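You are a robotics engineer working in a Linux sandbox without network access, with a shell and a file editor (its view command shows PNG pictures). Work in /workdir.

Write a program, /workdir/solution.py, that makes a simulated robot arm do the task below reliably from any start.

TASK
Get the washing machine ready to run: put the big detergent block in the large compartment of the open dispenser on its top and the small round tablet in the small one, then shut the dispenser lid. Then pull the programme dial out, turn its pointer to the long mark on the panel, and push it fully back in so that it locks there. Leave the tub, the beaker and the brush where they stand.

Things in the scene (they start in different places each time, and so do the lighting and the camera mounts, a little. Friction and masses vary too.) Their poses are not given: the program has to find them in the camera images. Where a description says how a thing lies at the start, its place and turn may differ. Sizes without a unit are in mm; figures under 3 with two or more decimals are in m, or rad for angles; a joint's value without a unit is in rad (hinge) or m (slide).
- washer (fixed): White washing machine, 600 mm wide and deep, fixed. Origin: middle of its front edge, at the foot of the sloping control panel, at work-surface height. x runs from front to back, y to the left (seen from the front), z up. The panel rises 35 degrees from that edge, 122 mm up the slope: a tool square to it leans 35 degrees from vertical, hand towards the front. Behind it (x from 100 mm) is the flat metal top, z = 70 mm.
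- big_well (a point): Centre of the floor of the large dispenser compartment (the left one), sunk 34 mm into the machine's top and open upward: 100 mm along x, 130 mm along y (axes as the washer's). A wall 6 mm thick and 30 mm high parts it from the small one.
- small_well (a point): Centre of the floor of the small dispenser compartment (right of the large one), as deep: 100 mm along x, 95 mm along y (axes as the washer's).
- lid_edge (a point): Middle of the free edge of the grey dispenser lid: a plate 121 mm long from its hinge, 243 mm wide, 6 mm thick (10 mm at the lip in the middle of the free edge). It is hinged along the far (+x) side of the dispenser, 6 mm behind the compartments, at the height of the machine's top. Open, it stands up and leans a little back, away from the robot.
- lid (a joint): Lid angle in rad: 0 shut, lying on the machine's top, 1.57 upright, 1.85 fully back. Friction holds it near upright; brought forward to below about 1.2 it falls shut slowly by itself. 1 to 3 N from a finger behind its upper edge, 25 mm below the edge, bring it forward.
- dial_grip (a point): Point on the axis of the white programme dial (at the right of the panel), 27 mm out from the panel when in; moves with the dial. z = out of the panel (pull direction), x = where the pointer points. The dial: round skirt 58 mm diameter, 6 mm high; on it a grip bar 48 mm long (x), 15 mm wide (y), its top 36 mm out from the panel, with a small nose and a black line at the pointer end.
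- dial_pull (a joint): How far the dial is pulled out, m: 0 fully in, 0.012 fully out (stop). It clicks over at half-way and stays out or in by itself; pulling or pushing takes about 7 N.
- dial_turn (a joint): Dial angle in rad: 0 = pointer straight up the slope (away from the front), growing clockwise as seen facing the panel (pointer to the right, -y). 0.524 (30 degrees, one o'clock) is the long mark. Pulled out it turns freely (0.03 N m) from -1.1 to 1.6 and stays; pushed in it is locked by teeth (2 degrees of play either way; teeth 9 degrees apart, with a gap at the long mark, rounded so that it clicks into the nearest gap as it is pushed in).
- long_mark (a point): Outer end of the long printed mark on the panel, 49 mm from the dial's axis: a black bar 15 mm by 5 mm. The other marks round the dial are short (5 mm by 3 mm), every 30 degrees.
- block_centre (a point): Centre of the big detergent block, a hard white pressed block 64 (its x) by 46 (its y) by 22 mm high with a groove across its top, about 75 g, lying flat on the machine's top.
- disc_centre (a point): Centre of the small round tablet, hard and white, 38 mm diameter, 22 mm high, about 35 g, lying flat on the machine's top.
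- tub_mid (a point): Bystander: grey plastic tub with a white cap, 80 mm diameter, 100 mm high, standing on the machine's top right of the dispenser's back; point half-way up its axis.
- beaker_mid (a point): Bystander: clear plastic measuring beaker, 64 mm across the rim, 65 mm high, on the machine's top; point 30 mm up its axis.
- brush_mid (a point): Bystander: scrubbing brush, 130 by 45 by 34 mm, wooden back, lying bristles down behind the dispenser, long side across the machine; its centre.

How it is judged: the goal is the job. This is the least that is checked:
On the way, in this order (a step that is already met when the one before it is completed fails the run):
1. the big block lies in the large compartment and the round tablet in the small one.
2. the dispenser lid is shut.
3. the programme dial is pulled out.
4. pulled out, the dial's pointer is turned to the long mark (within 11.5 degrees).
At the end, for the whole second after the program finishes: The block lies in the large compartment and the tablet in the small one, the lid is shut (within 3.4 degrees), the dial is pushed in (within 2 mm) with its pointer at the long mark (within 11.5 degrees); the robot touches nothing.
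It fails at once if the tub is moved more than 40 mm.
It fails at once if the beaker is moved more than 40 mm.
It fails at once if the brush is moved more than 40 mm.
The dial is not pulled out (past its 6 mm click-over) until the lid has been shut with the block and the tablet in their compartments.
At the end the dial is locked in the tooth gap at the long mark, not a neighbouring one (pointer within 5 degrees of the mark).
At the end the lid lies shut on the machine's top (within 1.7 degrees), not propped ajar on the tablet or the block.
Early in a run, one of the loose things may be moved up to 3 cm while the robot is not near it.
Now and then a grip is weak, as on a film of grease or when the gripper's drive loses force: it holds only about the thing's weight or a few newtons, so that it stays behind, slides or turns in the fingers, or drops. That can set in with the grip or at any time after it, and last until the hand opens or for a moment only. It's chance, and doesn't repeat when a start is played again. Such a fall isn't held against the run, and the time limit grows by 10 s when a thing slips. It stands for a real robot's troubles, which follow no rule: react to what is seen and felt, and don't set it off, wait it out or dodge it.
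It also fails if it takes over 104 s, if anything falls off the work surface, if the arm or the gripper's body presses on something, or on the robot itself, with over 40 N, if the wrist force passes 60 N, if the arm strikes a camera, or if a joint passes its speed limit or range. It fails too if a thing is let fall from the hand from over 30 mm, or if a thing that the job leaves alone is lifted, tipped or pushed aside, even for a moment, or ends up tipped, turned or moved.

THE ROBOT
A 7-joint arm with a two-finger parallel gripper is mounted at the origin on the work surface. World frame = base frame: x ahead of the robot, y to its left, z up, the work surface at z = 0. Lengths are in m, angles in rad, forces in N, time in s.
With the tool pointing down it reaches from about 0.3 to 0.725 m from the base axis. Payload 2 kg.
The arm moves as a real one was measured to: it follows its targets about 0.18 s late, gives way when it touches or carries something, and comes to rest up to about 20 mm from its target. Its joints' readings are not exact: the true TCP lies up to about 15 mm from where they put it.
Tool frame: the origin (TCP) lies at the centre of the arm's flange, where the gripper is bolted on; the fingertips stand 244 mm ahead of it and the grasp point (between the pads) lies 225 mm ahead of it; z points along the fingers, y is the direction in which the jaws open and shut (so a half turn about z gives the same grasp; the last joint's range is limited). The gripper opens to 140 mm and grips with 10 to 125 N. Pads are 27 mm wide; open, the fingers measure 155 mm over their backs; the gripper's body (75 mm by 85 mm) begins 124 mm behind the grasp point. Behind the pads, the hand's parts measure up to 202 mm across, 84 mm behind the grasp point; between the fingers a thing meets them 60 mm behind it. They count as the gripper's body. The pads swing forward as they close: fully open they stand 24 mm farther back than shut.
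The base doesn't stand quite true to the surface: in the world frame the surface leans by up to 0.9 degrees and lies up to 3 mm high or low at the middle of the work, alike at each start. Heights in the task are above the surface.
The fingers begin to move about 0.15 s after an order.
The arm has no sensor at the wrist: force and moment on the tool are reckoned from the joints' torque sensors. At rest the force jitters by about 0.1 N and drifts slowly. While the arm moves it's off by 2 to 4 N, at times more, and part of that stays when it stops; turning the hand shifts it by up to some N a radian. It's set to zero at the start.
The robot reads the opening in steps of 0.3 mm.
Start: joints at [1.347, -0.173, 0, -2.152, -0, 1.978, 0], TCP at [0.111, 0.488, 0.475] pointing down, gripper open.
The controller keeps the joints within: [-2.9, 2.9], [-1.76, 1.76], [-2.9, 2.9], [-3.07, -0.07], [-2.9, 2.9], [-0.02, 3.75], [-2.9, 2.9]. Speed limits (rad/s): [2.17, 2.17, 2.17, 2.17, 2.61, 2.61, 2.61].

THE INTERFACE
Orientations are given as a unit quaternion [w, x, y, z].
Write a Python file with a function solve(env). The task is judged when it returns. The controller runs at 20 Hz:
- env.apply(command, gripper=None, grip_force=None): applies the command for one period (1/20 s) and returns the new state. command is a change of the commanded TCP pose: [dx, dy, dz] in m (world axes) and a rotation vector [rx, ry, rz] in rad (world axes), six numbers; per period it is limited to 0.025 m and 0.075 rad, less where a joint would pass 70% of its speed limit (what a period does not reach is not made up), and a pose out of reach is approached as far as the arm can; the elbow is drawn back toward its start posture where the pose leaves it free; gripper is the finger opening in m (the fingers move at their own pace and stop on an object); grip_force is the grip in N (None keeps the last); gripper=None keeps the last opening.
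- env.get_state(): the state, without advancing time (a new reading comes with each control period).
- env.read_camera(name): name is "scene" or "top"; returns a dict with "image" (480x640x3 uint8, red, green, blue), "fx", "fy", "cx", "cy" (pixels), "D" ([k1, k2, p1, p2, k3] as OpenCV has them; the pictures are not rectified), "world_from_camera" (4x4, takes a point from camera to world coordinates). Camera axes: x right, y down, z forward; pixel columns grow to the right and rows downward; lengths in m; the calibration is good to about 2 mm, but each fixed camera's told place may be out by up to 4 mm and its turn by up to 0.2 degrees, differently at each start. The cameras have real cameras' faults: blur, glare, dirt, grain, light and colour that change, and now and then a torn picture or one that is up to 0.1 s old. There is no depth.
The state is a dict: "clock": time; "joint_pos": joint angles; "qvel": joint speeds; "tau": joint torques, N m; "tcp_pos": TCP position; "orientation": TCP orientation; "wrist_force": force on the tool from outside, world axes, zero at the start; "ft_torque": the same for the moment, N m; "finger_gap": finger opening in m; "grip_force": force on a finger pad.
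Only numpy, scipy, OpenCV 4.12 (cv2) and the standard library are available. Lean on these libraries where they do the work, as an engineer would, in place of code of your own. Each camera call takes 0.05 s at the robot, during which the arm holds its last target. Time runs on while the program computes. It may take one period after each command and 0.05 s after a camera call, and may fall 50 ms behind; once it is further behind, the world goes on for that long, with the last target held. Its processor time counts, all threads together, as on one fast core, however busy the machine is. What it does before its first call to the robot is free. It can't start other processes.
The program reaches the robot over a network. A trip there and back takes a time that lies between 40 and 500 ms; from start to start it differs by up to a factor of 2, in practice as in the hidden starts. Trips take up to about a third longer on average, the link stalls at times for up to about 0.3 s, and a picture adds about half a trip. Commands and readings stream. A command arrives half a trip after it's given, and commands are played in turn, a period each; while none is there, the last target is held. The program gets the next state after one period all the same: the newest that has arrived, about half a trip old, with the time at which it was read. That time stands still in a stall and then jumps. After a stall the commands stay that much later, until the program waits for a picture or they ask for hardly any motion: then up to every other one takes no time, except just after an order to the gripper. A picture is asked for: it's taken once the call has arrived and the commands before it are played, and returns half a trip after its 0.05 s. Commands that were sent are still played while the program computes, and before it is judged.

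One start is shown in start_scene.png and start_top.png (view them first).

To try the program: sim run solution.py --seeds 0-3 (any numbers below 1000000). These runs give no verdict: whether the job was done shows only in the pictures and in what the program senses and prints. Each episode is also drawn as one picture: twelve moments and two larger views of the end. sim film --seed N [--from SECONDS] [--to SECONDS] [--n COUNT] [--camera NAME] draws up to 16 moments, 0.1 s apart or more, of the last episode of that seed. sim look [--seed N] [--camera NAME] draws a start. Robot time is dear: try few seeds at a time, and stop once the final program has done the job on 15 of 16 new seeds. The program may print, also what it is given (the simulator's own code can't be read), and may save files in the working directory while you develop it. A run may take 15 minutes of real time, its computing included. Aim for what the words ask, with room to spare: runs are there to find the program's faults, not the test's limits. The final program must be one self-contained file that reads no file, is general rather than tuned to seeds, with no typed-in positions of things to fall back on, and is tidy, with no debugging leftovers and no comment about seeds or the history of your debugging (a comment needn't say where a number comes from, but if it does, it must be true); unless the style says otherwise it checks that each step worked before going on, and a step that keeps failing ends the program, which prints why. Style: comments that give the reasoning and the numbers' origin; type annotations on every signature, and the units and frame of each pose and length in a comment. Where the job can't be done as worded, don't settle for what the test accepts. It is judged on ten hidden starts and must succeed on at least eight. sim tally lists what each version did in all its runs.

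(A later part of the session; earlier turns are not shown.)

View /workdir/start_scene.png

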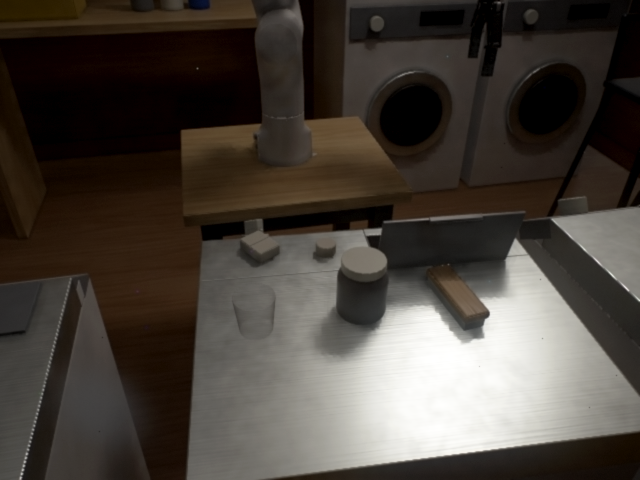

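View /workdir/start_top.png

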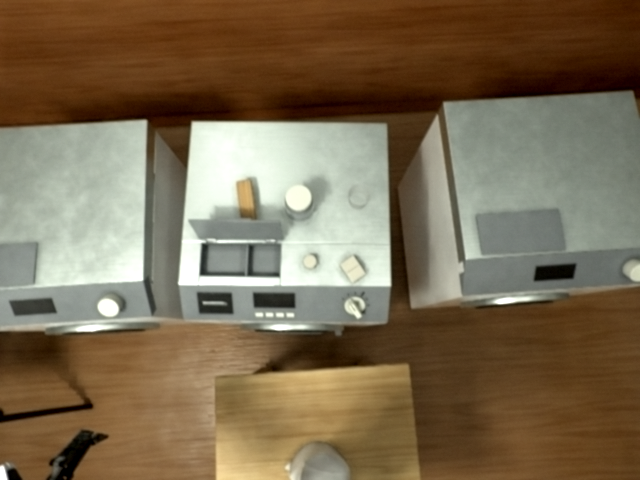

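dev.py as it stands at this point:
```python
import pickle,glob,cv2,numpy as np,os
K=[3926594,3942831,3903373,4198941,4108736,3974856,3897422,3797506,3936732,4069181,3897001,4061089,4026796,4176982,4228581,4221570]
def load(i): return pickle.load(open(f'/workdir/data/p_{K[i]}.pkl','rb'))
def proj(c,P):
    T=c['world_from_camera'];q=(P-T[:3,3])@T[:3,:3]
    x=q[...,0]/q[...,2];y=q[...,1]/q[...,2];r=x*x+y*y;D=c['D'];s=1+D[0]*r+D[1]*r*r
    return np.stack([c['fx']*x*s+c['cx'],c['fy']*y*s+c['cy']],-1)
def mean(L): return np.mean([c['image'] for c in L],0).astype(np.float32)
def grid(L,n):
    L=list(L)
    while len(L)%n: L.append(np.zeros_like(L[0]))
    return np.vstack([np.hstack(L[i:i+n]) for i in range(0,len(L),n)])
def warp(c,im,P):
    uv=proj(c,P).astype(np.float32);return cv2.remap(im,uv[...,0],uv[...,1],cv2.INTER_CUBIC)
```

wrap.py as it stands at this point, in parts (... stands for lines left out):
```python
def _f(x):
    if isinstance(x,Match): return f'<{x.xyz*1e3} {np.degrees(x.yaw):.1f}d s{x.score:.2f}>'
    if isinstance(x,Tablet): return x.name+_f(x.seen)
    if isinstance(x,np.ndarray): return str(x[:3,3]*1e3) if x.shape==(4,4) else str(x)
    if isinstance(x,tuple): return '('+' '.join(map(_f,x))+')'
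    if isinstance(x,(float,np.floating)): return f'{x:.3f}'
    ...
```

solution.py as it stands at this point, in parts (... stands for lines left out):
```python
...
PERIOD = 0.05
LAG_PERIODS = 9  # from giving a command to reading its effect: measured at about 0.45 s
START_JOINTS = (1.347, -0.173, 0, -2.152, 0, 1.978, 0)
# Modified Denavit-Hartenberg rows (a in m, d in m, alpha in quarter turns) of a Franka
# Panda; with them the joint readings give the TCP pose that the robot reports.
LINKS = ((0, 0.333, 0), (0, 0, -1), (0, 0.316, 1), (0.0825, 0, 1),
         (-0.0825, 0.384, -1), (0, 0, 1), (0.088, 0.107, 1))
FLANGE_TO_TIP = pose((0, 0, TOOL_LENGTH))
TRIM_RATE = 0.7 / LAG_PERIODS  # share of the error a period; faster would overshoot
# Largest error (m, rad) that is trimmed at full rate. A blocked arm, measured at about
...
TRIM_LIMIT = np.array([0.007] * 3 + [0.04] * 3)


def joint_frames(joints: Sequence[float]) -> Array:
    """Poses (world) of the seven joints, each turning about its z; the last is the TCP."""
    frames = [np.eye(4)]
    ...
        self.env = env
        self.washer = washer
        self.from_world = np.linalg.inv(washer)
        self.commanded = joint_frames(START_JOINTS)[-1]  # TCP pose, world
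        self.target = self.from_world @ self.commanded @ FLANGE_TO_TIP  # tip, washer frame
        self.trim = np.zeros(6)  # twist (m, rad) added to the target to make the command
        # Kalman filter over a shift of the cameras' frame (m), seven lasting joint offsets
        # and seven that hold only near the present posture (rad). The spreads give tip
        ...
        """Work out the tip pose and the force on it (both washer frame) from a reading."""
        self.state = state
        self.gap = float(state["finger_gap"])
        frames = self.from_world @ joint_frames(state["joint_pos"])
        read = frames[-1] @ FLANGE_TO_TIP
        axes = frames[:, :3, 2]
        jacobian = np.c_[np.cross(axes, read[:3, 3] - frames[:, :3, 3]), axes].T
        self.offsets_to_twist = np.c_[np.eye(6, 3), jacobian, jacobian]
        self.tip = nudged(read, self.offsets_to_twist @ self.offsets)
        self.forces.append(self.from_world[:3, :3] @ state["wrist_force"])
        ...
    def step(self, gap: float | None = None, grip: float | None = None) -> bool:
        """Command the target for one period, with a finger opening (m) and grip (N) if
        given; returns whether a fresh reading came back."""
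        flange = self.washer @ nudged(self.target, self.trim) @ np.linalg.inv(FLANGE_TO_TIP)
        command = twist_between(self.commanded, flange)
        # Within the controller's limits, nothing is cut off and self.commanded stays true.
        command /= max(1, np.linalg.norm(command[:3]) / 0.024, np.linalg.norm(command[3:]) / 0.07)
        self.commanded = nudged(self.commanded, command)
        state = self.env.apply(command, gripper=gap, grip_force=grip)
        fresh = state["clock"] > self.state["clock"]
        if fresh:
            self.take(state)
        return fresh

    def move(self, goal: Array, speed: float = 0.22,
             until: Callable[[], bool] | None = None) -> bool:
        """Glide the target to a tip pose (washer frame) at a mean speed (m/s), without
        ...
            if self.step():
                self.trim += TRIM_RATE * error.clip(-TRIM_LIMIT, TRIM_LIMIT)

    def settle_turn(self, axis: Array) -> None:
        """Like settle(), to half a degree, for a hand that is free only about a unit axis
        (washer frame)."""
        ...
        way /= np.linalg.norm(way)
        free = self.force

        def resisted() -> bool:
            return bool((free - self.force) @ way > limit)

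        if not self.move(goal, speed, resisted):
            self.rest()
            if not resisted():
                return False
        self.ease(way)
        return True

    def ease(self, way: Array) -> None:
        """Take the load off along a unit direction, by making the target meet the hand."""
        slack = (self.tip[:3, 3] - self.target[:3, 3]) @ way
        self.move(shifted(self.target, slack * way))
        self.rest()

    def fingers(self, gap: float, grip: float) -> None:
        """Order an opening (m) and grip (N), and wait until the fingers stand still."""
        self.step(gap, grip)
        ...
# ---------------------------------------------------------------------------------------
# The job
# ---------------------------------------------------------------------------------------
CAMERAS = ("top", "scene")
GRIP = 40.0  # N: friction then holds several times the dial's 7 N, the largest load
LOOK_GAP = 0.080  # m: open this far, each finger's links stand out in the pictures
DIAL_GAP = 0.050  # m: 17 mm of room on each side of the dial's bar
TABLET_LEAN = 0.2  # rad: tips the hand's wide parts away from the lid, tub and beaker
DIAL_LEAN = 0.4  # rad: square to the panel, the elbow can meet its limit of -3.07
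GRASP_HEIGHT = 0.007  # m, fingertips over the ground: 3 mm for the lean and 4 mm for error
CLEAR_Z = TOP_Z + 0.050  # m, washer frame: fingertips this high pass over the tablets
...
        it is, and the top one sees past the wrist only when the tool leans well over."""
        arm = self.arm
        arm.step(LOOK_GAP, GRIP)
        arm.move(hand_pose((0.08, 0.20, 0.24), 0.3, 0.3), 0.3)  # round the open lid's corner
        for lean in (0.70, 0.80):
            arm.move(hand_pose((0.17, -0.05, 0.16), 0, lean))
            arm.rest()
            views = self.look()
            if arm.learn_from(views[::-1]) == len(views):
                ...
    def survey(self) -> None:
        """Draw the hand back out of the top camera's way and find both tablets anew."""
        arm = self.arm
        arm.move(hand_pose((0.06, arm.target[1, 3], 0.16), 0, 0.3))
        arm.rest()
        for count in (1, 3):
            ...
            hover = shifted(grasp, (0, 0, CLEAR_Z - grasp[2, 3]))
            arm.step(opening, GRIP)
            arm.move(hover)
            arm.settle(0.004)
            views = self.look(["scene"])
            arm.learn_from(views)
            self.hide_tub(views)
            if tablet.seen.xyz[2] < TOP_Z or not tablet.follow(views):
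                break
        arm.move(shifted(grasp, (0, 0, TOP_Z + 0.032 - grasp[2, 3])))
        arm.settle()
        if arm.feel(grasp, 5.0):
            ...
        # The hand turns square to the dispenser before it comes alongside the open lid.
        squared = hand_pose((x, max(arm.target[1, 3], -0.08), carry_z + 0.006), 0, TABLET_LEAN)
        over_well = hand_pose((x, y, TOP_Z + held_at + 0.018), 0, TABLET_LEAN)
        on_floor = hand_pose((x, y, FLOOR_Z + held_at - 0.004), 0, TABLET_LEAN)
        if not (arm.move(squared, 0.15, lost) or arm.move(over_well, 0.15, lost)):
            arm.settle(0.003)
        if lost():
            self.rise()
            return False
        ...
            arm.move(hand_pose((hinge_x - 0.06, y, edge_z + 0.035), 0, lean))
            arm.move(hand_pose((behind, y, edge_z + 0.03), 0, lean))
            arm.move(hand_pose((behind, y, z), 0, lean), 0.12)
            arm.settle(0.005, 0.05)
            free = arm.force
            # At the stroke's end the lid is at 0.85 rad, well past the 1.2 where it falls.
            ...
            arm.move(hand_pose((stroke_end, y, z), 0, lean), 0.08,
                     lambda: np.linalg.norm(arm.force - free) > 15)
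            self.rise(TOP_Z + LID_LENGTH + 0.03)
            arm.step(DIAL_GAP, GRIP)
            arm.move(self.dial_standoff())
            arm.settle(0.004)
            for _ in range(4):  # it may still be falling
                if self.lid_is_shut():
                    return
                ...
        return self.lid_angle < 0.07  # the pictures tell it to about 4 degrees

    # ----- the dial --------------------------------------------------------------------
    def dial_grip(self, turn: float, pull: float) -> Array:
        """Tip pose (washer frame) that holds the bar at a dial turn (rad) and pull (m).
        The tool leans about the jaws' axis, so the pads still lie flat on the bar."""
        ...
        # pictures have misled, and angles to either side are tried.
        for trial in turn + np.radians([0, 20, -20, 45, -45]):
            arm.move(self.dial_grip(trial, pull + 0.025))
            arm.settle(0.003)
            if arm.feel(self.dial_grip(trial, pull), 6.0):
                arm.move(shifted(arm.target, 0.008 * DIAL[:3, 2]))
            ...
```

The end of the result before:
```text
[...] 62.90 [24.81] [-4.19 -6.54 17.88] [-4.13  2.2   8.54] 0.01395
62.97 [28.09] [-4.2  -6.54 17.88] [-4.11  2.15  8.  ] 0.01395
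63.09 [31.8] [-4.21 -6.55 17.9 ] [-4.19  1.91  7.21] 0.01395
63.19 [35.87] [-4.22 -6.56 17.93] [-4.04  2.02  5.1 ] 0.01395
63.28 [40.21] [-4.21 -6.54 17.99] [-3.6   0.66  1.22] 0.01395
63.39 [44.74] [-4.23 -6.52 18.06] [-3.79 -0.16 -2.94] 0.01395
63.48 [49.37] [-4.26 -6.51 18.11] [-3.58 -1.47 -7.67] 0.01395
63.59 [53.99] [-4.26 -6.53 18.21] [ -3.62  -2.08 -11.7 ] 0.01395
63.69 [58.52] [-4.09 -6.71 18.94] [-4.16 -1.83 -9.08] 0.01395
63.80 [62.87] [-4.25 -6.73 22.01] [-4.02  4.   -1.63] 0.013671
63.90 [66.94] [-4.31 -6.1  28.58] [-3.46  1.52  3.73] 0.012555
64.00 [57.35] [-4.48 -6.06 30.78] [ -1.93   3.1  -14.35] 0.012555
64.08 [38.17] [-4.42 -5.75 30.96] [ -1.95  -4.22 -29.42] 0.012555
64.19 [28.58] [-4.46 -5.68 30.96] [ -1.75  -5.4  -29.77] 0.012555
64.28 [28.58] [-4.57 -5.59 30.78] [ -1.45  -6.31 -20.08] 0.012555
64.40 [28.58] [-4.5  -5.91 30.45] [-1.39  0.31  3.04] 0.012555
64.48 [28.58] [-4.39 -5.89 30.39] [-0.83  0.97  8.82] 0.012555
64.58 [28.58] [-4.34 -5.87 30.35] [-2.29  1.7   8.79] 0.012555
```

```bash
cd /workdir; export OMP_NUM_THREADS=1 OPENBLAS_NUM_THREADS=1; cat > kin.py <<'E'
from dev import *
from solution import *
np.set_printoptions(suppress=True,linewidth=200,precision=2)
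VL=np.array([2.17]*4+[2.61]*3)*.05;q0=np.array(START_JOINTS,float)
FIX=[pose((a,0,0),'X',al*np.pi/2)@pose((0,0,d)) for a,d,al in LINKS]
def FJ(q):
    T=np.eye(4);F=[]
    for A,t in zip(FIX,q):
        c,s=np.cos(t),np.sin(t);T=T@A@np.array([[c,-s,0,0],[s,c,0,0],[0,0,1,0],[0,0,0,1]]);F.append(T)
    F=np.array(F);return T,np.c_[np.cross(F[:,:3,2],F[-1,:3,3]-F[:,:3,3]),F[:,:3,2]].T
def ik(q,G,k=.1,c=.005):
    T,J=FJ(q);n=k*(np.eye(7)-np.linalg.pinv(J)@J)@(q0-q);p=q+n/max(1,abs(n).max()/c)
    for i in range(2):
        T,J=FJ(p);p=p+J.T@np.linalg.solve(J@J.T+1e-6*np.eye(6),twist_between(T,G))
    return p
if __name__=='__main__':
  L=pickle.load(open(f'data/r_{K[0]}.pkl','rb'));S=L['steps']
  C=[joint_frames(q0)[-1]]+[L['W']@nudged(s[2],s[3])@np.linalg.inv(FLANGE_TO_TIP) for s in S]
  U=[twist_between(a,b) for a,b in zip(C,C[1:])];Q=np.array([s[0]['joint_pos'] for s in S])
  for k in(.05,.2):
   for c in(.003,.005,.008,.015):
    q=q0.copy();out=[]
    for u in U[:1400]:
        p=ik(q,nudged(FJ(q)[0],u),k,c);q=q+(p-q)/max(1,(abs(p-q)/VL/.7).max());out.append(q)
    print(k,c,np.sqrt(((np.array(out)-Q[8:1408])**2).mean(0)))
E
python3 kin.py; cat > v10.py <<'E'
from kin import *
import sys
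def run(q,W,f,n,hold=0):
    o=[q]
    for u in list((1-np.cos(np.linspace(0,np.pi,n)))/2)+[1]*hold: o.append(ik(o[-1],W@f(u)@np.linalg.inv(FLANGE_TO_TIP)))
    o=np.array(o);return o[-1],(abs(np.diff(o,axis=0))/VL).max(),o
def lin(a,b): t=twist_between(a,b);return lambda u:nudged(a,u*t)
lean=float(sys.argv[1]);rng=np.random.default_rng(0);R=[]
for i in range(24):
    W=pose((rng.uniform(.39,.44),rng.uniform(-.07,.07),0),'Z',rng.uniform(-.12,.12));a=-rng.uniform(.1,.85)
    if i==0: W=pose((.39,.07,0),'Z',-.12);a=-.8
    g=lambda t,p:DIAL@hand_pose((0,0,.027+p),-t,-lean)@pose((0,0,.011))
    A=hand_pose((.17,.1,.22),0,.25);q=np.array([.1,0,.05,-2,0,2.2,.1])
    for _ in range(5): q=ik(q,W@A@np.linalg.inv(FLANGE_TO_TIP))
    so=shifted(g(a,.02),(0,0,.025))
    q,s1,o1=run(q,W,lin(A,so),40,30);q,s2,o2=run(q,W,lin(so,g(a,0)),20,20);q,s3,o3=run(q,W,lin(g(a,0),g(a,.03)),20);q,_,_=run(q,W,lin(g(a,.03),g(a,.012)),10,10)
    q,s4,o4=run(q,W,lambda u:g(a+u*(.524-a),.012),50,40);so=shifted(g(.524,.02),(0,0,.025));q,_,o5=run(q,W,lin(g(.524,.012),so),15)
    q,s5,_=run(q,W,lin(so,hand_pose((.04,-.04,.15),0,.2)),30)
    R.append([s1,s2,s4,s5,min(o[:,3].min() for o in(o1,o2,o3,o4,o5)),np.ptp(o4[:,0]),np.ptp(o4[:,4]),o4[:,5].max()])
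R=np.array(R);print(lean,'med',np.median(R,0),'max',R[1:].max(0),'q4',np.sort(R[:,4])[:4],'worst',R[0])
E
for l in 0 .1 .2 .3 .4 .55; do python3 v10.py $l & done; wait
```

```text
0.05 0.003 [1.34 0.7  1.2  0.19 0.62 0.31 0.29]
0.05 0.005 [1.16 0.62 1.05 0.12 0.56 0.23 0.29]
0.05 0.008 [0.48 0.1  0.5  0.09 0.23 0.13 0.16]
0.05 0.015 [0.47 0.12 0.5  0.12 0.22 0.13 0.16]
0.2 0.003 [1.34 0.69 1.2  0.18 0.62 0.3  0.3 ]
0.2 0.005 [1.15 0.6  1.05 0.09 0.56 0.19 0.32]
0.2 0.008 [0.48 0.09 0.5  0.08 0.22 0.1  0.15]
0.2 0.015 [0.48 0.12 0.5  0.12 0.22 0.11 0.15]
0.0 med [ 0.6   0.38  0.16  0.52 -2.98  0.02  0.47  3.36] max [ 0.74  0.52  0.2   0.58 -2.76  0.17  0.76  3.48] q4 [-3.23 -3.12 -3.1  -3.08] worst [ 0.42  0.25  0.23  0.45 -3.23  0.35  0.57  3.52]
0.1 med [ 0.42  0.38  0.13  0.36 -2.95  0.1   0.49  3.27] max [ 0.61  0.5   0.2   0.47 -2.72  0.36  0.75  3.38] q4 [-3.2  -3.09 -3.07 -3.04] worst [ 0.39  0.48  0.17  0.27 -3.2   0.59  0.62  3.41]
0.2 med [ 0.32  0.31  0.16  0.28 -2.88  0.24  0.64  3.13] max [ 0.42  0.69  0.29  0.43 -2.67  0.65  1.37  3.28] q4 [-3.06 -2.97 -2.96 -2.96] worst [ 0.36  0.38  0.21  0.24 -3.06  0.09  1.06  3.05]
0.3 med [ 0.27  0.17  0.22  0.26 -2.81  0.29  0.93  2.98] max [ 0.31  0.45  0.33  0.4  -2.6   0.68  1.5   3.17] q4 [-3.01 -2.91 -2.91 -2.9 ] worst [ 0.33  0.19  0.24  0.25 -3.01  0.08  1.2   2.89]
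0.4 med [ 0.24  0.14  0.25  0.26 -2.75  0.19  1.08  2.83] max [ 0.3   0.21  0.43  0.38 -2.54  0.34  1.66  3.03] q4 [-2.95 -2.86 -2.86 -2.84] worst [ 0.3   0.16  0.26  0.22 -2.95  0.12  1.26  2.74]
0.55 med [ 0.2   0.12  0.26  0.29 -2.65  0.16  1.06  2.63] max [ 0.3   0.13  0.46  0.36 -2.41  0.34  1.61  2.81] q4 [-2.83 -2.77 -2.76 -2.76] worst [ 0.25  0.13  0.28  0.26 -2.83  0.07  1.18  2.53]
```

```bash
cd /workdir; python3 - <<'E'
s=open('part2.py').read()
def rep(a,b):
    global s
    assert s.count(a)==1,a
    s=s.replace(a,b)
def between(a,b,new):
    global s
    i=s.index(a);j=s.index(b,i);s=s[:i]+new+s[j:]
between('LINKS = (','FLANGE_TO_TIP =','''LINKS = [pose((a, 0, 0), "X", alpha * np.pi / 2) @ pose((0, 0, d)) for a, d, alpha in (
    (0, 0.333, 0), (0, 0, -1), (0, 0.316, 1), (0.0825, 0, 1),
    (-0.0825, 0.384, -1), (0, 0, 1), (0.088, 0.107, 1))]
''')
between('def joint_frames','class Arm','''def kinematics(base: Array, joints: Sequence[float]) -> tuple[Array, Array]:
    """The tip pose (m) for joint angles (rad), and the 6x7 Jacobian from them to its twist,
    both in the frame in which the base's pose is given."""
    frames = [base]
    for link, angle in zip(LINKS, joints):
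        frames.append(frames[-1] @ link @ pose(angles=angle))
    tip = frames[-1] @ FLANGE_TO_TIP
    axes, origins = np.array(frames[1:])[:, :3, 2:].transpose(2, 0, 1)
    return tip, np.c_[np.cross(axes, tip[:3, 3] - origins), axes].T


''')
rep('# Modified Den','JOINT_SPEED_LIMITS = np.array([2.17] * 4 + [2.61] * 3)  # rad/s\n# Modified Den')
between('        self.commanded = joint_frames','        self.trim =','''        self.target = kinematics(self.from_world, START_JOINTS)[0]  # tip, washer frame
        self.commanded = self.target  # the controller's own target, as a tip pose
''')
between('        frames = self.from_world @','        self.offsets_to_twist =','''        read, jacobian = kinematics(self.from_world, state["joint_pos"])
        self.speed = np.linalg.norm(jacobian[:3] @ state["qvel"])  # m/s
''')
between('        flange = self.washer @','        state = self.env.apply','''        before, self.commanded = self.commanded, nudged(self.target, self.trim)
        command = twist_between(*(self.washer @ tip @ np.linalg.inv(FLANGE_TO_TIP)
                                  for tip in (before, self.commanded)))
''')
between('    def move(self','    def settle_turn','''    def follow(self, path: Callable[[float], Array], speed: float,
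               until: Callable[[], bool] | None = None) -> bool:
        """Glide the target along tip poses path(0..1) (washer frame) at a mean speed (m/s),
        without waiting for the arm; returns whether `until` cut the move short."""
        # The controller drops what it cannot do in a period, and near the front of the
        # machine small turns of the hand take large joint moves. So the path is tried on
        # the arm's model and paced to 30 % of the joints' speed on average; the peak of
        # the cosine profile is then 47 %, against the controller's 70 %.
        stations = [path(share) for share in np.linspace(0, 1, 13)]
        joints, duration = self.state["joint_pos"], 0.3
        for index, station in enumerate(stations[:1] * 2 + stations):
            tip, jacobian = kinematics(self.from_world, joints)
            twist = twist_between(tip, station)
            change = np.linalg.pinv(jacobian) @ twist
            joints = joints + change
            if index > 2:  # the first rounds only bring the model to the path's start
                duration = max(duration, (len(stations) - 1) * max(
                    np.abs(change / JOINT_SPEED_LIMITS).max() / 0.3,
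                    np.linalg.norm(twist[:3]) / speed, np.linalg.norm(twist[3:]) / 0.7))
        for phase in np.linspace(0, np.pi, int(min(duration, 6) / PERIOD) + 2)[1:]:
            self.target = path((1 - np.cos(phase)) / 2)
            if self.step() and until is not None and until():
                return True
        return False

    def move(self, goal: Array, speed: float = 0.22,
             until: Callable[[], bool] | None = None) -> bool:
        """follow() along the straight line to a tip pose (washer frame)."""
        start = self.target
        twist = twist_between(start, goal)
        return self.follow(lambda share: nudged(start, share * twist), speed, until)

    def rest(self, until: Callable[[], bool] | None = None) -> bool:
        """Wait until the arm has caught up with its commands (2 s at most); returns
        whether `until` cut the wait short."""
        readings = 0
        for _ in range(40):
            if self.step():
                readings += 1
                if until is not None and until():
                    return True
                if readings >= LAG_PERIODS and self.speed < 0.008:
                    break
        return False

    def settle(self, tolerance: float = 0.003) -> None:
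        """Trim the command until the free hand is within a tolerance (m) and 1.7 degrees of
        its target; 2.5 s at most."""
        self.rest()
        error = twist_between(self.tip, self.target)
        if np.linalg.norm(error[:3]) > 0.025 or np.linalg.norm(error[3:]) > 0.08:
            # More than friction explains, so commands were dropped: start again from here.
            goal, self.target = self.target, self.tip
            self.commanded = nudged(self.target, self.trim)
            self.move(goal, 0.1)
            self.rest()
        for _ in range(50):
            error = twist_between(self.tip, self.target)
            if np.linalg.norm(error[:3]) < tolerance and np.linalg.norm(error[3:]) < 0.03:
                return
            if self.step():
                self.trim += TRIM_RATE * error.clip(-TRIM_LIMIT, TRIM_LIMIT)

''')
between('        def resisted()','    def fingers','''        def resisted() -> bool:
            """Called with each reading; also steers, as friction makes the hand drift."""
            error = self.target[:3, 3] - self.tip[:3, 3]
            self.trim[:3] += TRIM_RATE * (error - (error @ way) * way)
            return bool((free - self.force) @ way > limit)

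        touched = self.move(goal, speed, resisted) or self.rest(resisted)
        if touched:
            self.ease(way)
        return touched

    def ease(self, way: Array) -> None:
        """Take the load off along a unit direction, by making the target meet the hand."""
        slack = (self.tip[:3, 3] - self.target[:3, 3]) @ way
        self.move(shifted(self.target, slack * way))

''')
open('part2.py','w').write(s)

s=open('part3.py').read()
between('''        arm.move(hand_pose((0.08, 0.20''','            arm.rest()','''        arm.move(hand_pose((0.08, 0.22, 0.24), 0.3, 0.1), 0.26)  # round the open lid's corner
        for x, y in ((0.15, -0.08), (0.17, -0.14)):
            # Over the light top, with the wrist out to the left where it hides no tablet.
            arm.move(pose((x, y, 0.16), "X", -0.55) @ hand_pose((0, 0, 0), 0, 0.1))
''')
rep('arm.move(hand_pose((0.06, arm.target[1, 3], 0.16), 0, 0.3))','arm.move(hand_pose((0.05, arm.target[1, 3], 0.16), 0, 0.25))')
between('            arm.settle(0.004)\n            views','            views','            arm.settle(0.007)\n')
between('        arm.move(shifted(grasp, (0, 0, TOP_Z + 0.032','    def place','''        arm.move(shifted(hover, (0, 0, -0.005)))
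        arm.settle(0.005)
        if not arm.feel(grasp, 5.0):
            arm.settle()
        elif arm.tip[2, 3] < grasp[2, 3] + 0.009:
            self.rise(arm.tip[2, 3] + 0.008)  # the ground; pads come forward as they close
        else:  # on top of something
            self.rise()
            return False
        if self.close_on(width, opening):
            return True
        self.rise()
        return False

    def close_on(self, width: float, opening: float) -> bool:
        """Grip something of a known width (m); if it isn't there, or lies askew, go back to
        the opening (m) and return False. A grip that is felt to be weak is taken anew."""
        arm = self.arm
        for _ in range(3):
            arm.fingers(0, GRIP)
            fits = abs(arm.gap + SQUEEZE - width) < 0.006
            if fits and arm.state["grip_force"] > GRIP / 2:
                return True
            arm.fingers(opening, GRIP)
            if not fits:
                break
        return False

''')
rep('LOOK_GAP = 0.080','SQUEEZE = 0.0025  # m: at that grip, the opening was measured to read this much too small\nLOOK_GAP = 0.080')
rep('FLOOR_Z + held_at - 0.004','FLOOR_Z + held_at - 0.010')
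rep('''            arm.settle(0.003)
        if lost''','''            arm.settle(0.005)
        if lost''')
rep('arm.settle(0.005, 0.05)','arm.settle(0.008)')
rep('''            arm.settle(0.004)
            for _ in range(4)''','''            arm.settle(0.007)
            for _ in range(4)''')
rep('DIAL_LEAN = 0.4 ','DIAL_LEAN = 0.35 ')
between('    def dial_grip','def solve','''    def dial_axis(self) -> Array:
        """The dial frame (washer frame), half-way between where the machine's outline and
        where the dial's own edges put it: the two are about equally sure."""
        return DIAL @ pose((*self.dial.xyz[:2] / 2, 0))

    def dial_is_out(self) -> bool:
        """Whether the dial was last seen past its click-over."""
        return bool(self.dial.xyz[2] > DIAL_TRAVEL / 2)

    def dial_grip(self, turn: float, standoff: float = 0.0) -> Array:
        """Tip pose (washer frame) that holds the bar at a dial turn (rad), or stands off
        from it (m). The tool leans about the jaws' axis, so the pads still lie flat."""
        height = 0.027 + DIAL_TRAVEL * self.dial_is_out() + standoff
        # 11 mm past the grip point, the pads' lowest corners clear the skirt by 6 mm.
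        return self.dial_axis() @ hand_pose((0, 0, height), -turn, -DIAL_LEAN) @ pose((0, 0, 0.011))

    def approach_dial(self) -> None:
        """Bring the open hand to rest in front of the dial, lined up with its bar."""
        self.arm.step(DIAL_GAP, GRIP)
        self.arm.move(self.dial_grip(-self.dial.yaw, 0.055))
        self.arm.settle(0.007)

    def grip_dial(self) -> tuple[float, Array]:
        """Take hold of the bar; returns the turn (rad) at which it is held, and the force
        reading (N, washer frame) of the free hand just before."""
        arm = self.arm
        arm.learn_from(self.look(["scene"]))
        # Pads that meet the bar askew stay wider apart, 5 mm for 10 degrees. Then the
        # pictures have misled, and angles to either side are tried.
        for turn in np.radians([0, 22, -22, 44, -44]) - self.dial.yaw:
            arm.move(self.dial_grip(turn, 0.035))
            arm.settle(0.005)
            if arm.feel(self.dial_grip(turn), 6.0):
                arm.move(shifted(arm.target, 0.008 * DIAL[:3, 2]))
            arm.settle()
            free = arm.force
            if self.close_on(BAR_WIDTH, DIAL_GAP):
                return turn, free
        raise StepFailed("the fingers do not close squarely on the dial's bar")

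    def slide_dial(self, way: Array, free: Array, firm: float) -> bool:
        """Slide the held dial along a unit direction until its stop resists with `firm` (N)
        over the free reading; returns whether that came after the dial's travel."""
        arm = self.arm
        start = arm.tip[:3, 3]
        # The arm gives way, so the command must run well ahead to build up the 7 N. It does
        # so at 14 mm/s, which adds only some 7 N in the time it takes to feel the stop.
        for _ in range(100):
            arm.target = shifted(arm.target, 0.014 * PERIOD * way)
            arm.step()
            travel = (arm.tip[:3, 3] - start) @ way
            load = (free - arm.force) @ way
            if load > (firm if travel > DIAL_TRAVEL - 0.0025 else 22) or travel > 0.024:
                break
        arm.ease(way)
        return bool(abs(travel - DIAL_TRAVEL) < 0.005)

    def work_dial(self) -> bool:
        """One try at pulling, turning and pushing; returns whether all of it felt right."""
        arm = self.arm
        outward = DIAL[:3, 2]
        turn, free = self.grip_dial()
        if not (self.dial_is_out() or self.slide_dial(outward, free, 7.0)):
            print("The dial did not come out with the hand.")
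            return False
        # Free of its teeth, the bar lines up with the pads, so the hand's turn is the dial's.
        axis = self.dial_axis()
        hold = np.linalg.inv(axis) @ arm.target
        jammed = arm.follow(
            lambda share: axis @ pose(angles=share * (turn - LONG_MARK)) @ hold, 0.05,
            lambda: arm.gap > BAR_WIDTH + 0.006 or np.linalg.norm(arm.force - free) > 25)
        if not jammed:
            arm.settle_turn(outward)
        if jammed or not BAR_WIDTH - 2 * SQUEEZE < arm.gap < BAR_WIDTH + 0.001:
            print("The dial did not turn with the hand.")
            return False
        if not self.slide_dial(-outward, free, 13.0):
            print("The dial did not go in with the hand.")
            return False
        return True

    def set_dial(self) -> None:
        """Work the dial until the cameras show it pushed in and pointing at the long mark."""
        arm = self.arm
        for _ in range(4):
            felt_right = self.work_dial()
            arm.move(arm.tip)  # unloaded, the hand doesn't spring aside as it opens
            arm.fingers(DIAL_GAP, GRIP)
            arm.move(shifted(arm.target, 0.045 * DIAL[:3, 2]), 0.12)
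            arm.move(hand_pose((0.04, -0.04, 0.15), 0, 0.1))  # out of the top camera's way
            arm.rest()
            self.dial = self.find_dial(self.look(count=3))
            miss = np.degrees(-self.dial.yaw - LONG_MARK)
            # The next tooth gap starts 7 degrees away. The pictures are good to about 3,
            # so they have to be the clearer for it when the hand has felt something amiss.
            if not self.dial_is_out() and abs(miss) < (6.5 if felt_right else 4.5):
                return
            if arm.state["clock"] > TIME_LIMIT - 20:  # about what another try takes
                break
            self.approach_dial()
        state = "pulled out" if self.dial_is_out() else "pushed in"
        raise StepFailed(f"the dial is seen {state} and {miss:.0f} degrees off the long mark")


''')
between('''            arm.step(DIAL_GAP, GRIP)
            arm.move(self.dial_standoff''','            for _ in range(4):  # it may','            self.approach_dial()  # from there both cameras have a free view of the lid\n')
rep('CAMERAS = ("top", "scene")\n','CAMERAS = ("top", "scene")\nTIME_LIMIT = 104.0\n')
open('part3.py','w').write(s)
E
sed -i "s/return str(x\[:3,3\]\*1e3) if x.shape==(4,4) else str(x)/return str(x[:3,3]*1e3) if x.shape==(4,4) else str(x) if x.size==2 else ''/" wrap.py
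cat > mk.sh <<'E'
cat part1.py part2.py part3.py > solution.py; cat solution.py wrap.py > dbg.py
E
sh mk.sh; sim run dbg.py --seeds 1,7,11,14 || sim run dbg.py --seeds 9-11
```

```text
seed 1: ran (69.65 s, 0.95 s of it while the program computed)
  peaks (forces smoothed over 0.04 s; joint_speed as a share of its limit): {'wrist_N': 32.99, 'joint_speed': 0.41}
  printed:
      1.3 find_dial -> <[ 3.  -0.5 -2.5] 35.9d s0.61> 
      1.6 __init__ ->  ([430.4  67.   -1.7] <[310. -77.  70.] 0.0d s0.60> <[341.   -3.4  70. ] 0.0d s0.32> block<[ 216. -221.   70.] -24.3d s0.55> round tablet<[ 222.5 -129.5   70. ] 0.0d s0.57>)
      5.9 learn_from -> 2 ([5. 4.] 0.583) ([-0.3  3.7] 0.754) off [ -7.2  10.8 -12.6  -2.   20.4  15. ]
      5.9 follow block<[ 216. -221.   70.] -24.3d s0.55> -> False 
      5.9 follow round tablet<[ 222.5 -129.5   70. ] 0.0d s0.57> -> False 
      5.9 plan_grasp block<[ 216. -221.   70.] -24.3d s0.55> -> ([ 217.6 -221.7   75.5] 0.078 0.046) 
      8.8 learn_from -> 1 ([-2.4 -0.4] 0.636) off [ -3.7  10.9 -12.4   7.9  13.2   8.2]
      8.8 follow block<[ 216. -221.   70.] -24.3d s0.55> -> False 
     11.2 feel [ 217.6 -221.7   75.5] 5.000 -> False tip [ 219.3 -222.6   77.3] err [ 1.8 -0.9  1.8 10.4 -1.5  5.1] F[-3.5  2.6 -0.8] gap 78.1 g0
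     12.3 fingers 0 40.000 ->  tip [ 219.  -222.1   77. ] err [ 1.4 -0.4  1.4 10.1 -2.4 11.4] F[-4.8  2.5 -0.1] gap 43.2 g42
     18.5 feel [172. 176.  33.] 4.000 0.045 -> True tip [173.1 176.9  43.8] err [ 1.1  0.9 -0.  -8.8 11.2 -2.9] F[-6.3  0.2  3.9] gap 43.2 g43
     19.2 fingers 0.057 40.000 ->  tip [173.9 175.7  44.1] err [  1.9  -0.3   0.2 -12.6   9.2  -3.3] F[-3.5 -0.7 -0.6] gap 57.2 g0
     21.5 refind block<[162.  179.9  36. ] -0.9d s0.78> -> True 
     21.6 refind round tablet<[ 223. -129.   70.] 0.0d s0.58> -> True 
     21.7 plan_grasp round tablet<[ 223. -129.   70.] 0.0d s0.58> -> ([ 224.6 -129.    76.2] 0.070 0.038) 
     25.1 learn_from -> 1 ([ 1.6 -0.6] 0.650) off [ -4.1  12.7 -10.9   7.   12.   11.2]
     25.1 follow round tablet<[ 223. -129.   70.] 0.0d s0.58> -> False 
     28.2 feel [ 224.6 -129.    76.2] 5.000 -> False tip [ 219.5 -128.4   75.9] err [-5.1  0.6 -0.2 13.1 20.7 -3.2] F[-2.2  0.6 -0.6] gap 70.0 g0
     30.0 fingers 0 40.000 ->  tip [ 227.5 -129.3   77.1] err [ 2.9 -0.3  1.   1.1 -1.  10. ] F[-3.6  1.1  0.2] gap 34.9 g41
     34.6 feel [172.   57.5  33.1] 4.000 0.045 -> True tip [175.3  58.1  43.8] err [ 3.3  0.6 -0.  -2.1 -2.8  3.5] F[-6.2  0.1  6.1] gap 34.9 g41
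     35.2 fingers 0.049 40.000 ->  tip [175.3  57.4  43.7] err [ 3.3 -0.1 -0.1 -4.  -3.2  3.4] F[-4.2  1.5  1.1] gap 48.8 g0
     37.6 refind block<[162.5 179.9  36. ] -1.2d s0.80> -> True 
     37.6 refind round tablet<[164.3  57.8  36. ] 0.0d s0.97> -> True 
     49.7 lid_is_shut -> True 0.046
     49.9 learn_from -> 1 ([-1.9 -0.3] 0.717) off [-3.2  6.3 -7.6  4.9 10.1  5.8]
     53.2 feel [  39.1 -202.5   47.7] 6.000 -> False tip [  39.  -201.7   47.8] err [-0.2  0.8  0.1  6.5  3.5 -3.7] F[-2.6  1.6  1. ] gap 49.9 g0
     54.4 fingers 0 40.000 ->  tip [  38.4 -200.7   47.9] err [-0.8  1.8  0.1  0.9  6.6  5.5] F[-6.7  1.9  3.5] gap 14.0 g38
     54.4 grip_dial -> (-0.626 ) [-2.1 -0.7 17.2]
     57.4 slide_dial 7.000 -> True [-2.1 -0.9 29.8]tip [  31.2 -200.9   58.2] err [ -0.4   1.5  -0.3  24.    6.7 -16. ] F[  4.1   0.5 -12.4] gap 12.6 g44
     61.1 settle_turn ->  tip [  30.7 -198.9   58.1] err [ -0.8  -0.5  -0.2 -79.9  42.7 -47.3] F[-1.  14.   1.5] gap 12.6 g49
     63.8 slide_dial 13.000 -> True [-2.5  1.5 17.8]tip [  37.7 -198.5   48.1] err [ -0.6  -0.2  -0.5 -51.3  52.3 -82.5] F[-11.7  11.3  15.4] gap 12.6 g51
     64.9 fingers 0.050 40.000 ->  tip [  30.4 -213.3   44.8] err [ -7.3 -14.8  -3.3 -72.6  62.7 -71.6] F[-4.9  9.8  3.8] gap 49.9 g3
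     68.2 find_dial -> <[ 1.  -0.5 -2.5] -31.4d s0.61> 
    Done: dispenser loaded, lid shut, dial locked at the long mark.
    key 3942831 q4min -2.84 q6max 3.00
seed 7: ran (53.78 s, 0.82 s of it while the program computed)
  peaks (forces smoothed over 0.04 s; joint_speed as a share of its limit): {'wrist_N': 8.83, 'joint_speed': 0.45}
  printed:
      2.0 find_dial -> <[ 3.  -0.5  2.5] 38.6d s0.70> 
      2.3 __init__ ->  ([411.9 -35.7   2. ] <[350.5 -73.5  70. ] 0.0d s0.66> <[ 286.5 -235.3   70. ] 0.0d s0.58> block<[ 178. -114.   70.] -39.2d s0.77> round tablet<[ 217.  -194.5   70. ] 0.0d s0.76>)
      6.9 learn_from -> 2 ([2.  2.4] 0.601) ([-2.6  1. ] 0.762) off [-3.9  4.9 -6.7 -0.8 11.5  6.5]
      7.0 follow block<[ 178. -114.   70.] -39.2d s0.77> -> False 
      7.0 follow round tablet<[ 217.  -194.5   70. ] 0.0d s0.76> -> False 
      7.0 plan_grasp block<[ 178. -114.   70.] -39.2d s0.77> -> ([ 179.3 -115.1   75.5] 0.078 0.046) 
      9.5 learn_from -> 1 ([-1.1 -2.1] 0.442) off [-2.   4.6 -3.1  3.3  2.4  2.9]
      9.5 follow block<[ 178. -114.   70.] -39.2d s0.77> -> False 
     12.1 feel [ 179.3 -115.1   75.5] 5.000 -> False tip [ 180.2 -114.4   73.7] err [ 0.8  0.7 -1.9  6.3 14.2 14.5] F[-1.1 -2.3 -0.3] gap 78.1 g0
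     13.4 fingers 0 40.000 ->  tip [ 180.6 -113.4   73.6] err [ 1.2  1.7 -1.9 11.3 11.8 13.1] F[-1.5 -2.8 -0.1] gap 44.1 g42
     20.1 feel [172.  176.   29.6] 4.000 0.045 -> True tip [176.  175.5  40. ] err [  4.   -0.5   0.  -10.6  11.6  -5.6] F[-2.1 -2.8  5.2] gap 44.1 g42
     20.9 fingers 0.058 40.000 ->  tip [176.  176.5  40.3] err [  4.    0.5   0.3 -13.5  10.   -2.9] F[-0.6 -1.6  1. ] gap 58.0 g0
     23.8 refind block<[173. 177.  36.] 0.9d s0.90> -> True 
     23.8 refind round tablet<[ 217.  -194.5   70. ] 0.0d s0.76> -> True 
     23.9 plan_grasp round tablet<[ 217.  -194.5   70. ] 0.0d s0.76> -> ([ 218.6 -194.5   76.2] 0.070 0.038) 
     27.7 learn_from -> 1 ([0.4 2.3] 0.543) off [-2.7  5.1 -7.1  4.8  8.2  3.3]
     27.7 follow round tablet<[ 217.  -194.5   70. ] 0.0d s0.76> -> False 
     30.0 feel [ 218.6 -194.5   76.2] 5.000 -> False tip [ 218.5 -194.8   78.1] err [-0.1 -0.3  1.9 17.2 18.6 -4.5] F[-0.4 -1.6  0.8] gap 70.0 g0
     31.2 fingers 0 40.000 ->  tip [ 219.5 -194.6   78.7] err [ 0.9 -0.1  2.6 18.  15.6  0.6] F[ 0.4 -2.  -0.4] gap 34.9 g40
     36.6 feel [172.   57.5  34.7] 4.000 0.045 -> True tip [167.8  56.3  45.7] err [ -4.2  -1.2  -0.   -8.8 -13.6  -7.4] F[-2.8 -2.7  4.4] gap 34.9 g41
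     37.3 fingers 0.049 40.000 ->  tip [171.2  57.2  48.4] err [ -0.8  -0.3   2.7  -9.7 -19.7  -5.8] F[ 0.4 -2.6 -0.2] gap 48.8 g0
     40.0 refind block<[172.5 177.5  36. ] -0.1d s0.90> -> True 
     40.0 refind round tablet<[168.8  58.3  36. ] 0.0d s0.97> -> True 
     48.7 lid_is_shut -> False 0.075
     49.7 lid_is_shut -> False 0.075
     50.7 lid_is_shut -> False 0.075
     51.8 lid_is_shut -> False 0.075
    Stopped: the lid stays ajar at 4 degrees.
    key 3797506 q4min -2.85 q6max 2.88
seed 11: stopped at 104.01 s: out of time (104.01 s, 0.84 s of it while the program computed)
  peaks (forces smoothed over 0.04 s; joint_speed as a share of its limit): {'wrist_N': 22.92, 'joint_speed': 0.4}
  printed:
      2.0 find_dial -> <[ 3.  -0.5  4. ] 21.6d s0.37> 
      2.3 __init__ ->  ([407.2 -31.2   0.5] <[299.  -70.5  70. ] 0.0d s0.53> <[ 274.  -156.7   70. ] 0.0d s0.21> block<[ 192.  -144.5   70. ] -27.6d s0.58> round tablet<[ 151.5 -213.5   70. ] 0.0d s0.56>)
      7.4 learn_from -> 2 ([2.3 0.9] 0.504) ([-2.4  2.4] 0.593) off [-4.7  6.7 -5.4  0.9 11.5  7.5]
      7.5 follow block<[ 192.  -144.5   70. ] -27.6d s0.58> -> False 
      7.5 follow round tablet<[ 151.5 -213.5   70. ] 0.0d s0.56> -> False 
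      7.5 plan_grasp block<[ 192.  -144.5   70. ] -27.6d s0.58> -> ([ 193.5 -145.3   75.5] 0.070 0.046) 
     10.4 learn_from -> 1 ([-1.3  0.1] 0.633) off [-3.6  6.7 -5.6  5.3  8.4  4.7]
     10.4 follow block<[ 192.  -144.5   70. ] -27.6d s0.58> -> False 
     12.9 feel [ 193.5 -145.3   75.5] 5.000 -> False tip [ 197.4 -146.8   77.4] err [  3.9  -1.5   1.9   9.8  -1.8 -10.1] F[-0.9  1.2  0.4] gap 70.0 g0
     14.1 fingers 0 40.000 ->  tip [ 196.6 -145.2   75.9] err [ 3.1  0.1  0.3 13.7 -4.4 -9.5] F[-0.9  2.  -0.2] gap 43.8 g43
     21.0 feel [172.  176.   31.9] 4.000 0.045 -> True tip [182.2 177.5  42.1] err [ 10.2   1.5  -0.   -2.  -11.   -7. ] F[-4.8  0.7  7.8] gap 43.8 g43
     21.8 fingers 0.058 40.000 ->  tip [178.5 176.4  39.4] err [ 6.5  0.4 -2.6 -4.7 -9.  -6.6] F[-1.4  1.6  0.3] gap 57.8 g0
     24.7 refind block<[176.8 178.   36. ] -2.0d s0.76> -> True 
     24.8 refind round tablet<[ 151.5 -213.    70. ] 0.0d s0.37> -> True 
     24.8 plan_grasp round tablet<[ 151.5 -213.    70. ] 0.0d s0.37> -> ([ 153.1 -213.    76.2] 0.070 0.038) 
     28.7 learn_from -> 1 ([0.6 2.1] 0.710) off [-3.6  7.6 -8.6  8.  12.1  6.1]
     28.7 follow round tablet<[ 151.5 -213.    70. ] 0.0d s0.37> -> False 
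     31.1 feel [ 153.1 -213.    76.2] 5.000 -> False tip [ 152.1 -213.8   78. ] err [-1.  -0.8  1.9 19.2 18.   1.5] F[-1.4 -0.3  0.7] gap 70.0 g0
     32.2 fingers 0 40.000 ->  tip [ 154.3 -212.9   79.1] err [ 1.2  0.1  2.9 21.2 12.9  6.2] F[-1.2 -1.   0.1] gap 34.9 g41
     37.8 feel [172.   57.5  35.1] 4.000 0.045 -> False tip [166.8  56.9  45.6] err [ -5.2  -0.6  10.5 -12.9 -17.9 -13.7] F[-2.   0.5  2.3] gap 34.9 g41
     38.6 fingers 0.049 40.000 ->  tip [167.1  57.3  42.3] err [ -4.9  -0.2   7.2 -14.2 -15.3 -12.6] F[-2.4  0.4  1. ] gap 48.8 g0
     41.5 refind block<[175.3 179.4  36. ] -2.0d s0.86> -> True 
     41.5 refind round tablet<[165.3  55.7  36. ] 0.0d s0.96> -> True 
     50.2 lid_is_shut -> True 0.046
     50.6 learn_from -> 1 ([-2.4 -1. ] 0.659) off [-2.7  2.9 -3.9  4.1  5.5  1.5]
     53.9 feel [  38.8 -201.6   47.5] 6.000 -> False tip [  37.1 -202.9   48.3] err [-1.7 -1.2  0.9 -0.3  0.7 -0.3] F[-2.1  1.9 -0.1] gap 49.9 g0
     55.2 fingers 0 40.000 ->  tip [  37.2 -201.7   48.7] err [-1.6 -0.1  1.3  0.4  1.9  3.3] F[-4.7  3.2  4.8] gap 13.1 g41
     55.2 grip_dial -> (-0.377 ) [-2.6 -1.7 18.6]
     58.2 slide_dial 7.000 -> True [-2.5 -1.9 31. ]tip [  30.1 -201.9   59. ] err [-0.4 -0.2 -0.3  7.9  7.  -1.2] F[ 3.1  2.7 -8.3] gap 12.8 g42
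     61.0 settle_turn ->  tip [  28.5 -199.3   58.1] err [-2.2 -0.9 -1.3 -2.1 -2.1  6.3] F[-1.   2.9  0.3] gap 12.8 g43
     64.2 slide_dial 13.000 -> True [-4.2  1.1 18.8]tip [  35.7 -198.9   48. ] err [ -1.9  -0.5  -1.5  30.1   1.4 -26.8] F[-12.5   2.9  13.2] gap 12.8 g45
     65.4 fingers 0.050 40.000 ->  tip [  34.6 -205.    48.4] err [ -1.1  -6.1   0.4   8.8  -4.7 -23.2] F[-0.7  0.2  0.7] gap 49.9 g0
     69.7 find_dial -> <[-1.   3.   3.5] 48.3d s0.36> 
     72.8 learn_from -> 1 ([-1.1 -1.1] 0.636) off [-2.2  1.7 -2.   3.9  1.2 -1.1]
     76.3 feel [  37.9 -201.3   46.9] 6.000 -> True tip [  36.  -203.8   53.1] err [  9.7  -2.5 -10.3   6.1  -7.2 -24.4] F[-3.9  1.3  0.6] gap 49.9 g1
     80.5 fingers 0 40.000 ->  tip [  17.5 -200.2   70.6] err [-4.3  1.1  0.6  1.5  4.5 -3.2] F[-1.   0.9  1. ] gap 0.0 g0
     81.3 fingers 0.050 40.000 ->  tip [  17.4 -200.5   70.7] err [-4.4  0.8  0.7  1.8  4.3 -3.4] F[-1.9  0.6  1.4] gap 49.9 g0
     85.1 feel [  37.2 -200.2   46.4] 6.000 -> True tip [  25.8 -196.    64.9] err [  1.    4.2   0.7  16.7   1.  -16.1] F[-15.    7.3  14.8] gap 49.9 g9
     88.5 fingers 0 40.000 ->  tip [  19.6 -198.5   71. ] err [-0.7  1.7  0.2  0.6  3.9  8.4] F[-2.2 -0.3  0.2] gap 0.0 g0
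     89.2 fingers 0.050 40.000 ->  tip [  19.6 -198.5   71. ] err [-0.7  1.7  0.3  0.5  4.   8.6] F[-2.3 -0.4  0.4] gap 49.9 g0
     98.4 feel [  39.  -202.1   47.6] 6.000 -> True tip [  25.6 -204.6   70.3] err [ -1.4  -2.6   5.7 -48.3  -5.7   9.6] F[-1.4 -0.5 -0.5] gap 49.9 g0
    100.5 fingers 0 40.000 ->  tip [  19.8 -201.    70.5] err [-2.7  1.1 -0.7 -5.9 -1.4  4.4] F[-2.4  0.1 -0.6] gap 0.0 g0
    101.3 fingers 0.050 40.000 ->  tip [  19.8 -200.9   70.5] err [-2.7  1.1 -0.7 -5.9 -1.3  4.4] F[-2.5  0.  -0.7] gap 49.9 g0
    key 4061089 q4min -2.95 q6max 3.46
seed 14: ran (40.29 s, 0.72 s of it while the program computed)
  peaks (forces smoothed over 0.04 s; joint_speed as a share of its limit): {'wrist_N': 8.75, 'joint_speed': 0.45}
  printed:
      1.9 find_dial -> <[ 0.  2. -3.] 59.8d s0.59> 
      2.2 __init__ ->  ([427.4 -15.5   3.2] <[331.5 -97.   70. ] 0.0d s0.43> <[262.  -47.7  70. ] 0.0d s0.25> block<[ 225.  -101.5   70. ] 32.7d s0.47> round tablet<[ 143.  -207.5   70. ] 0.0d s0.45>)
      6.9 learn_from -> 2 ([3.9 3.1] 0.459) ([-2.4  2.1] 0.733) off [-4.1  9.2 -9.3  0.6 15.2 11.9]
      7.0 follow block<[ 225.  -101.5   70. ] 32.7d s0.47> -> False 
      7.0 follow round tablet<[ 143.  -207.5   70. ] 0.0d s0.45> -> False 
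      7.0 plan_grasp block<[ 225.  -101.5   70. ] 32.7d s0.47> -> ([ 226.4 -100.6   75.5] 0.078 0.046) 
     10.7 learn_from -> 1 ([ 0.  -2.4] 0.413) off [-1.5 11.5 -5.2  7.4  5.6  9.9]
     10.7 follow block<[ 225.  -101.5   70. ] 32.7d s0.47> -> False 
     13.1 feel [ 226.4 -100.6   75.5] 5.000 -> False tip [ 226.4 -100.9   76.5] err [-0.1 -0.3  1.  18.3 17.8 -1.2] F[-0.1  1.8 -1.2] gap 78.1 g0
     14.3 fingers 0 40.000 ->  tip [228.  -99.8  77.3] err [ 1.6  0.7  1.8 22.7 13.6 -1.1] F[-0.1  1.6 -1.6] gap 43.8 g41
     20.9 feel [172.  176.   33.3] 4.000 0.045 -> True tip [183.4 177.7  48.9] err [ 11.4   1.7  -0.1  -6.4 -19.5 -16. ] F[-2.3  1.2  7.3] gap 43.8 g41
     21.7 fingers 0.058 40.000 ->  tip [183.3 177.4  48.9] err [ 11.3   1.4  -0.1  -8.2 -21.  -15.6] F[ 0.7  1.7 -0.2] gap 57.8 g0
     24.6 refind block<[176.8 179.4  36. ] -5.3d s0.89> -> True 
     24.6 refind round tablet<[161.6  44.8  36. ] 0.0d s0.63> -> True 
     35.1 lid_is_shut -> False 0.092
     36.2 lid_is_shut -> False 0.093
     37.2 lid_is_shut -> False 0.092
     38.3 lid_is_shut -> False 0.092
    Stopped: the lid stays ajar at 5 degrees.
    key 4228581 q4min -2.85 q6max 3.13
seed 1 drawn, picture: /workdir/pics/film_23_1.png
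seed 7 drawn, picture: /workdir/pics/film_23_7.png
seed 11 drawn, picture: /workdir/pics/film_23_11.png
seed 14 drawn, picture: /workdir/pics/film_23_14.png
4 run
```

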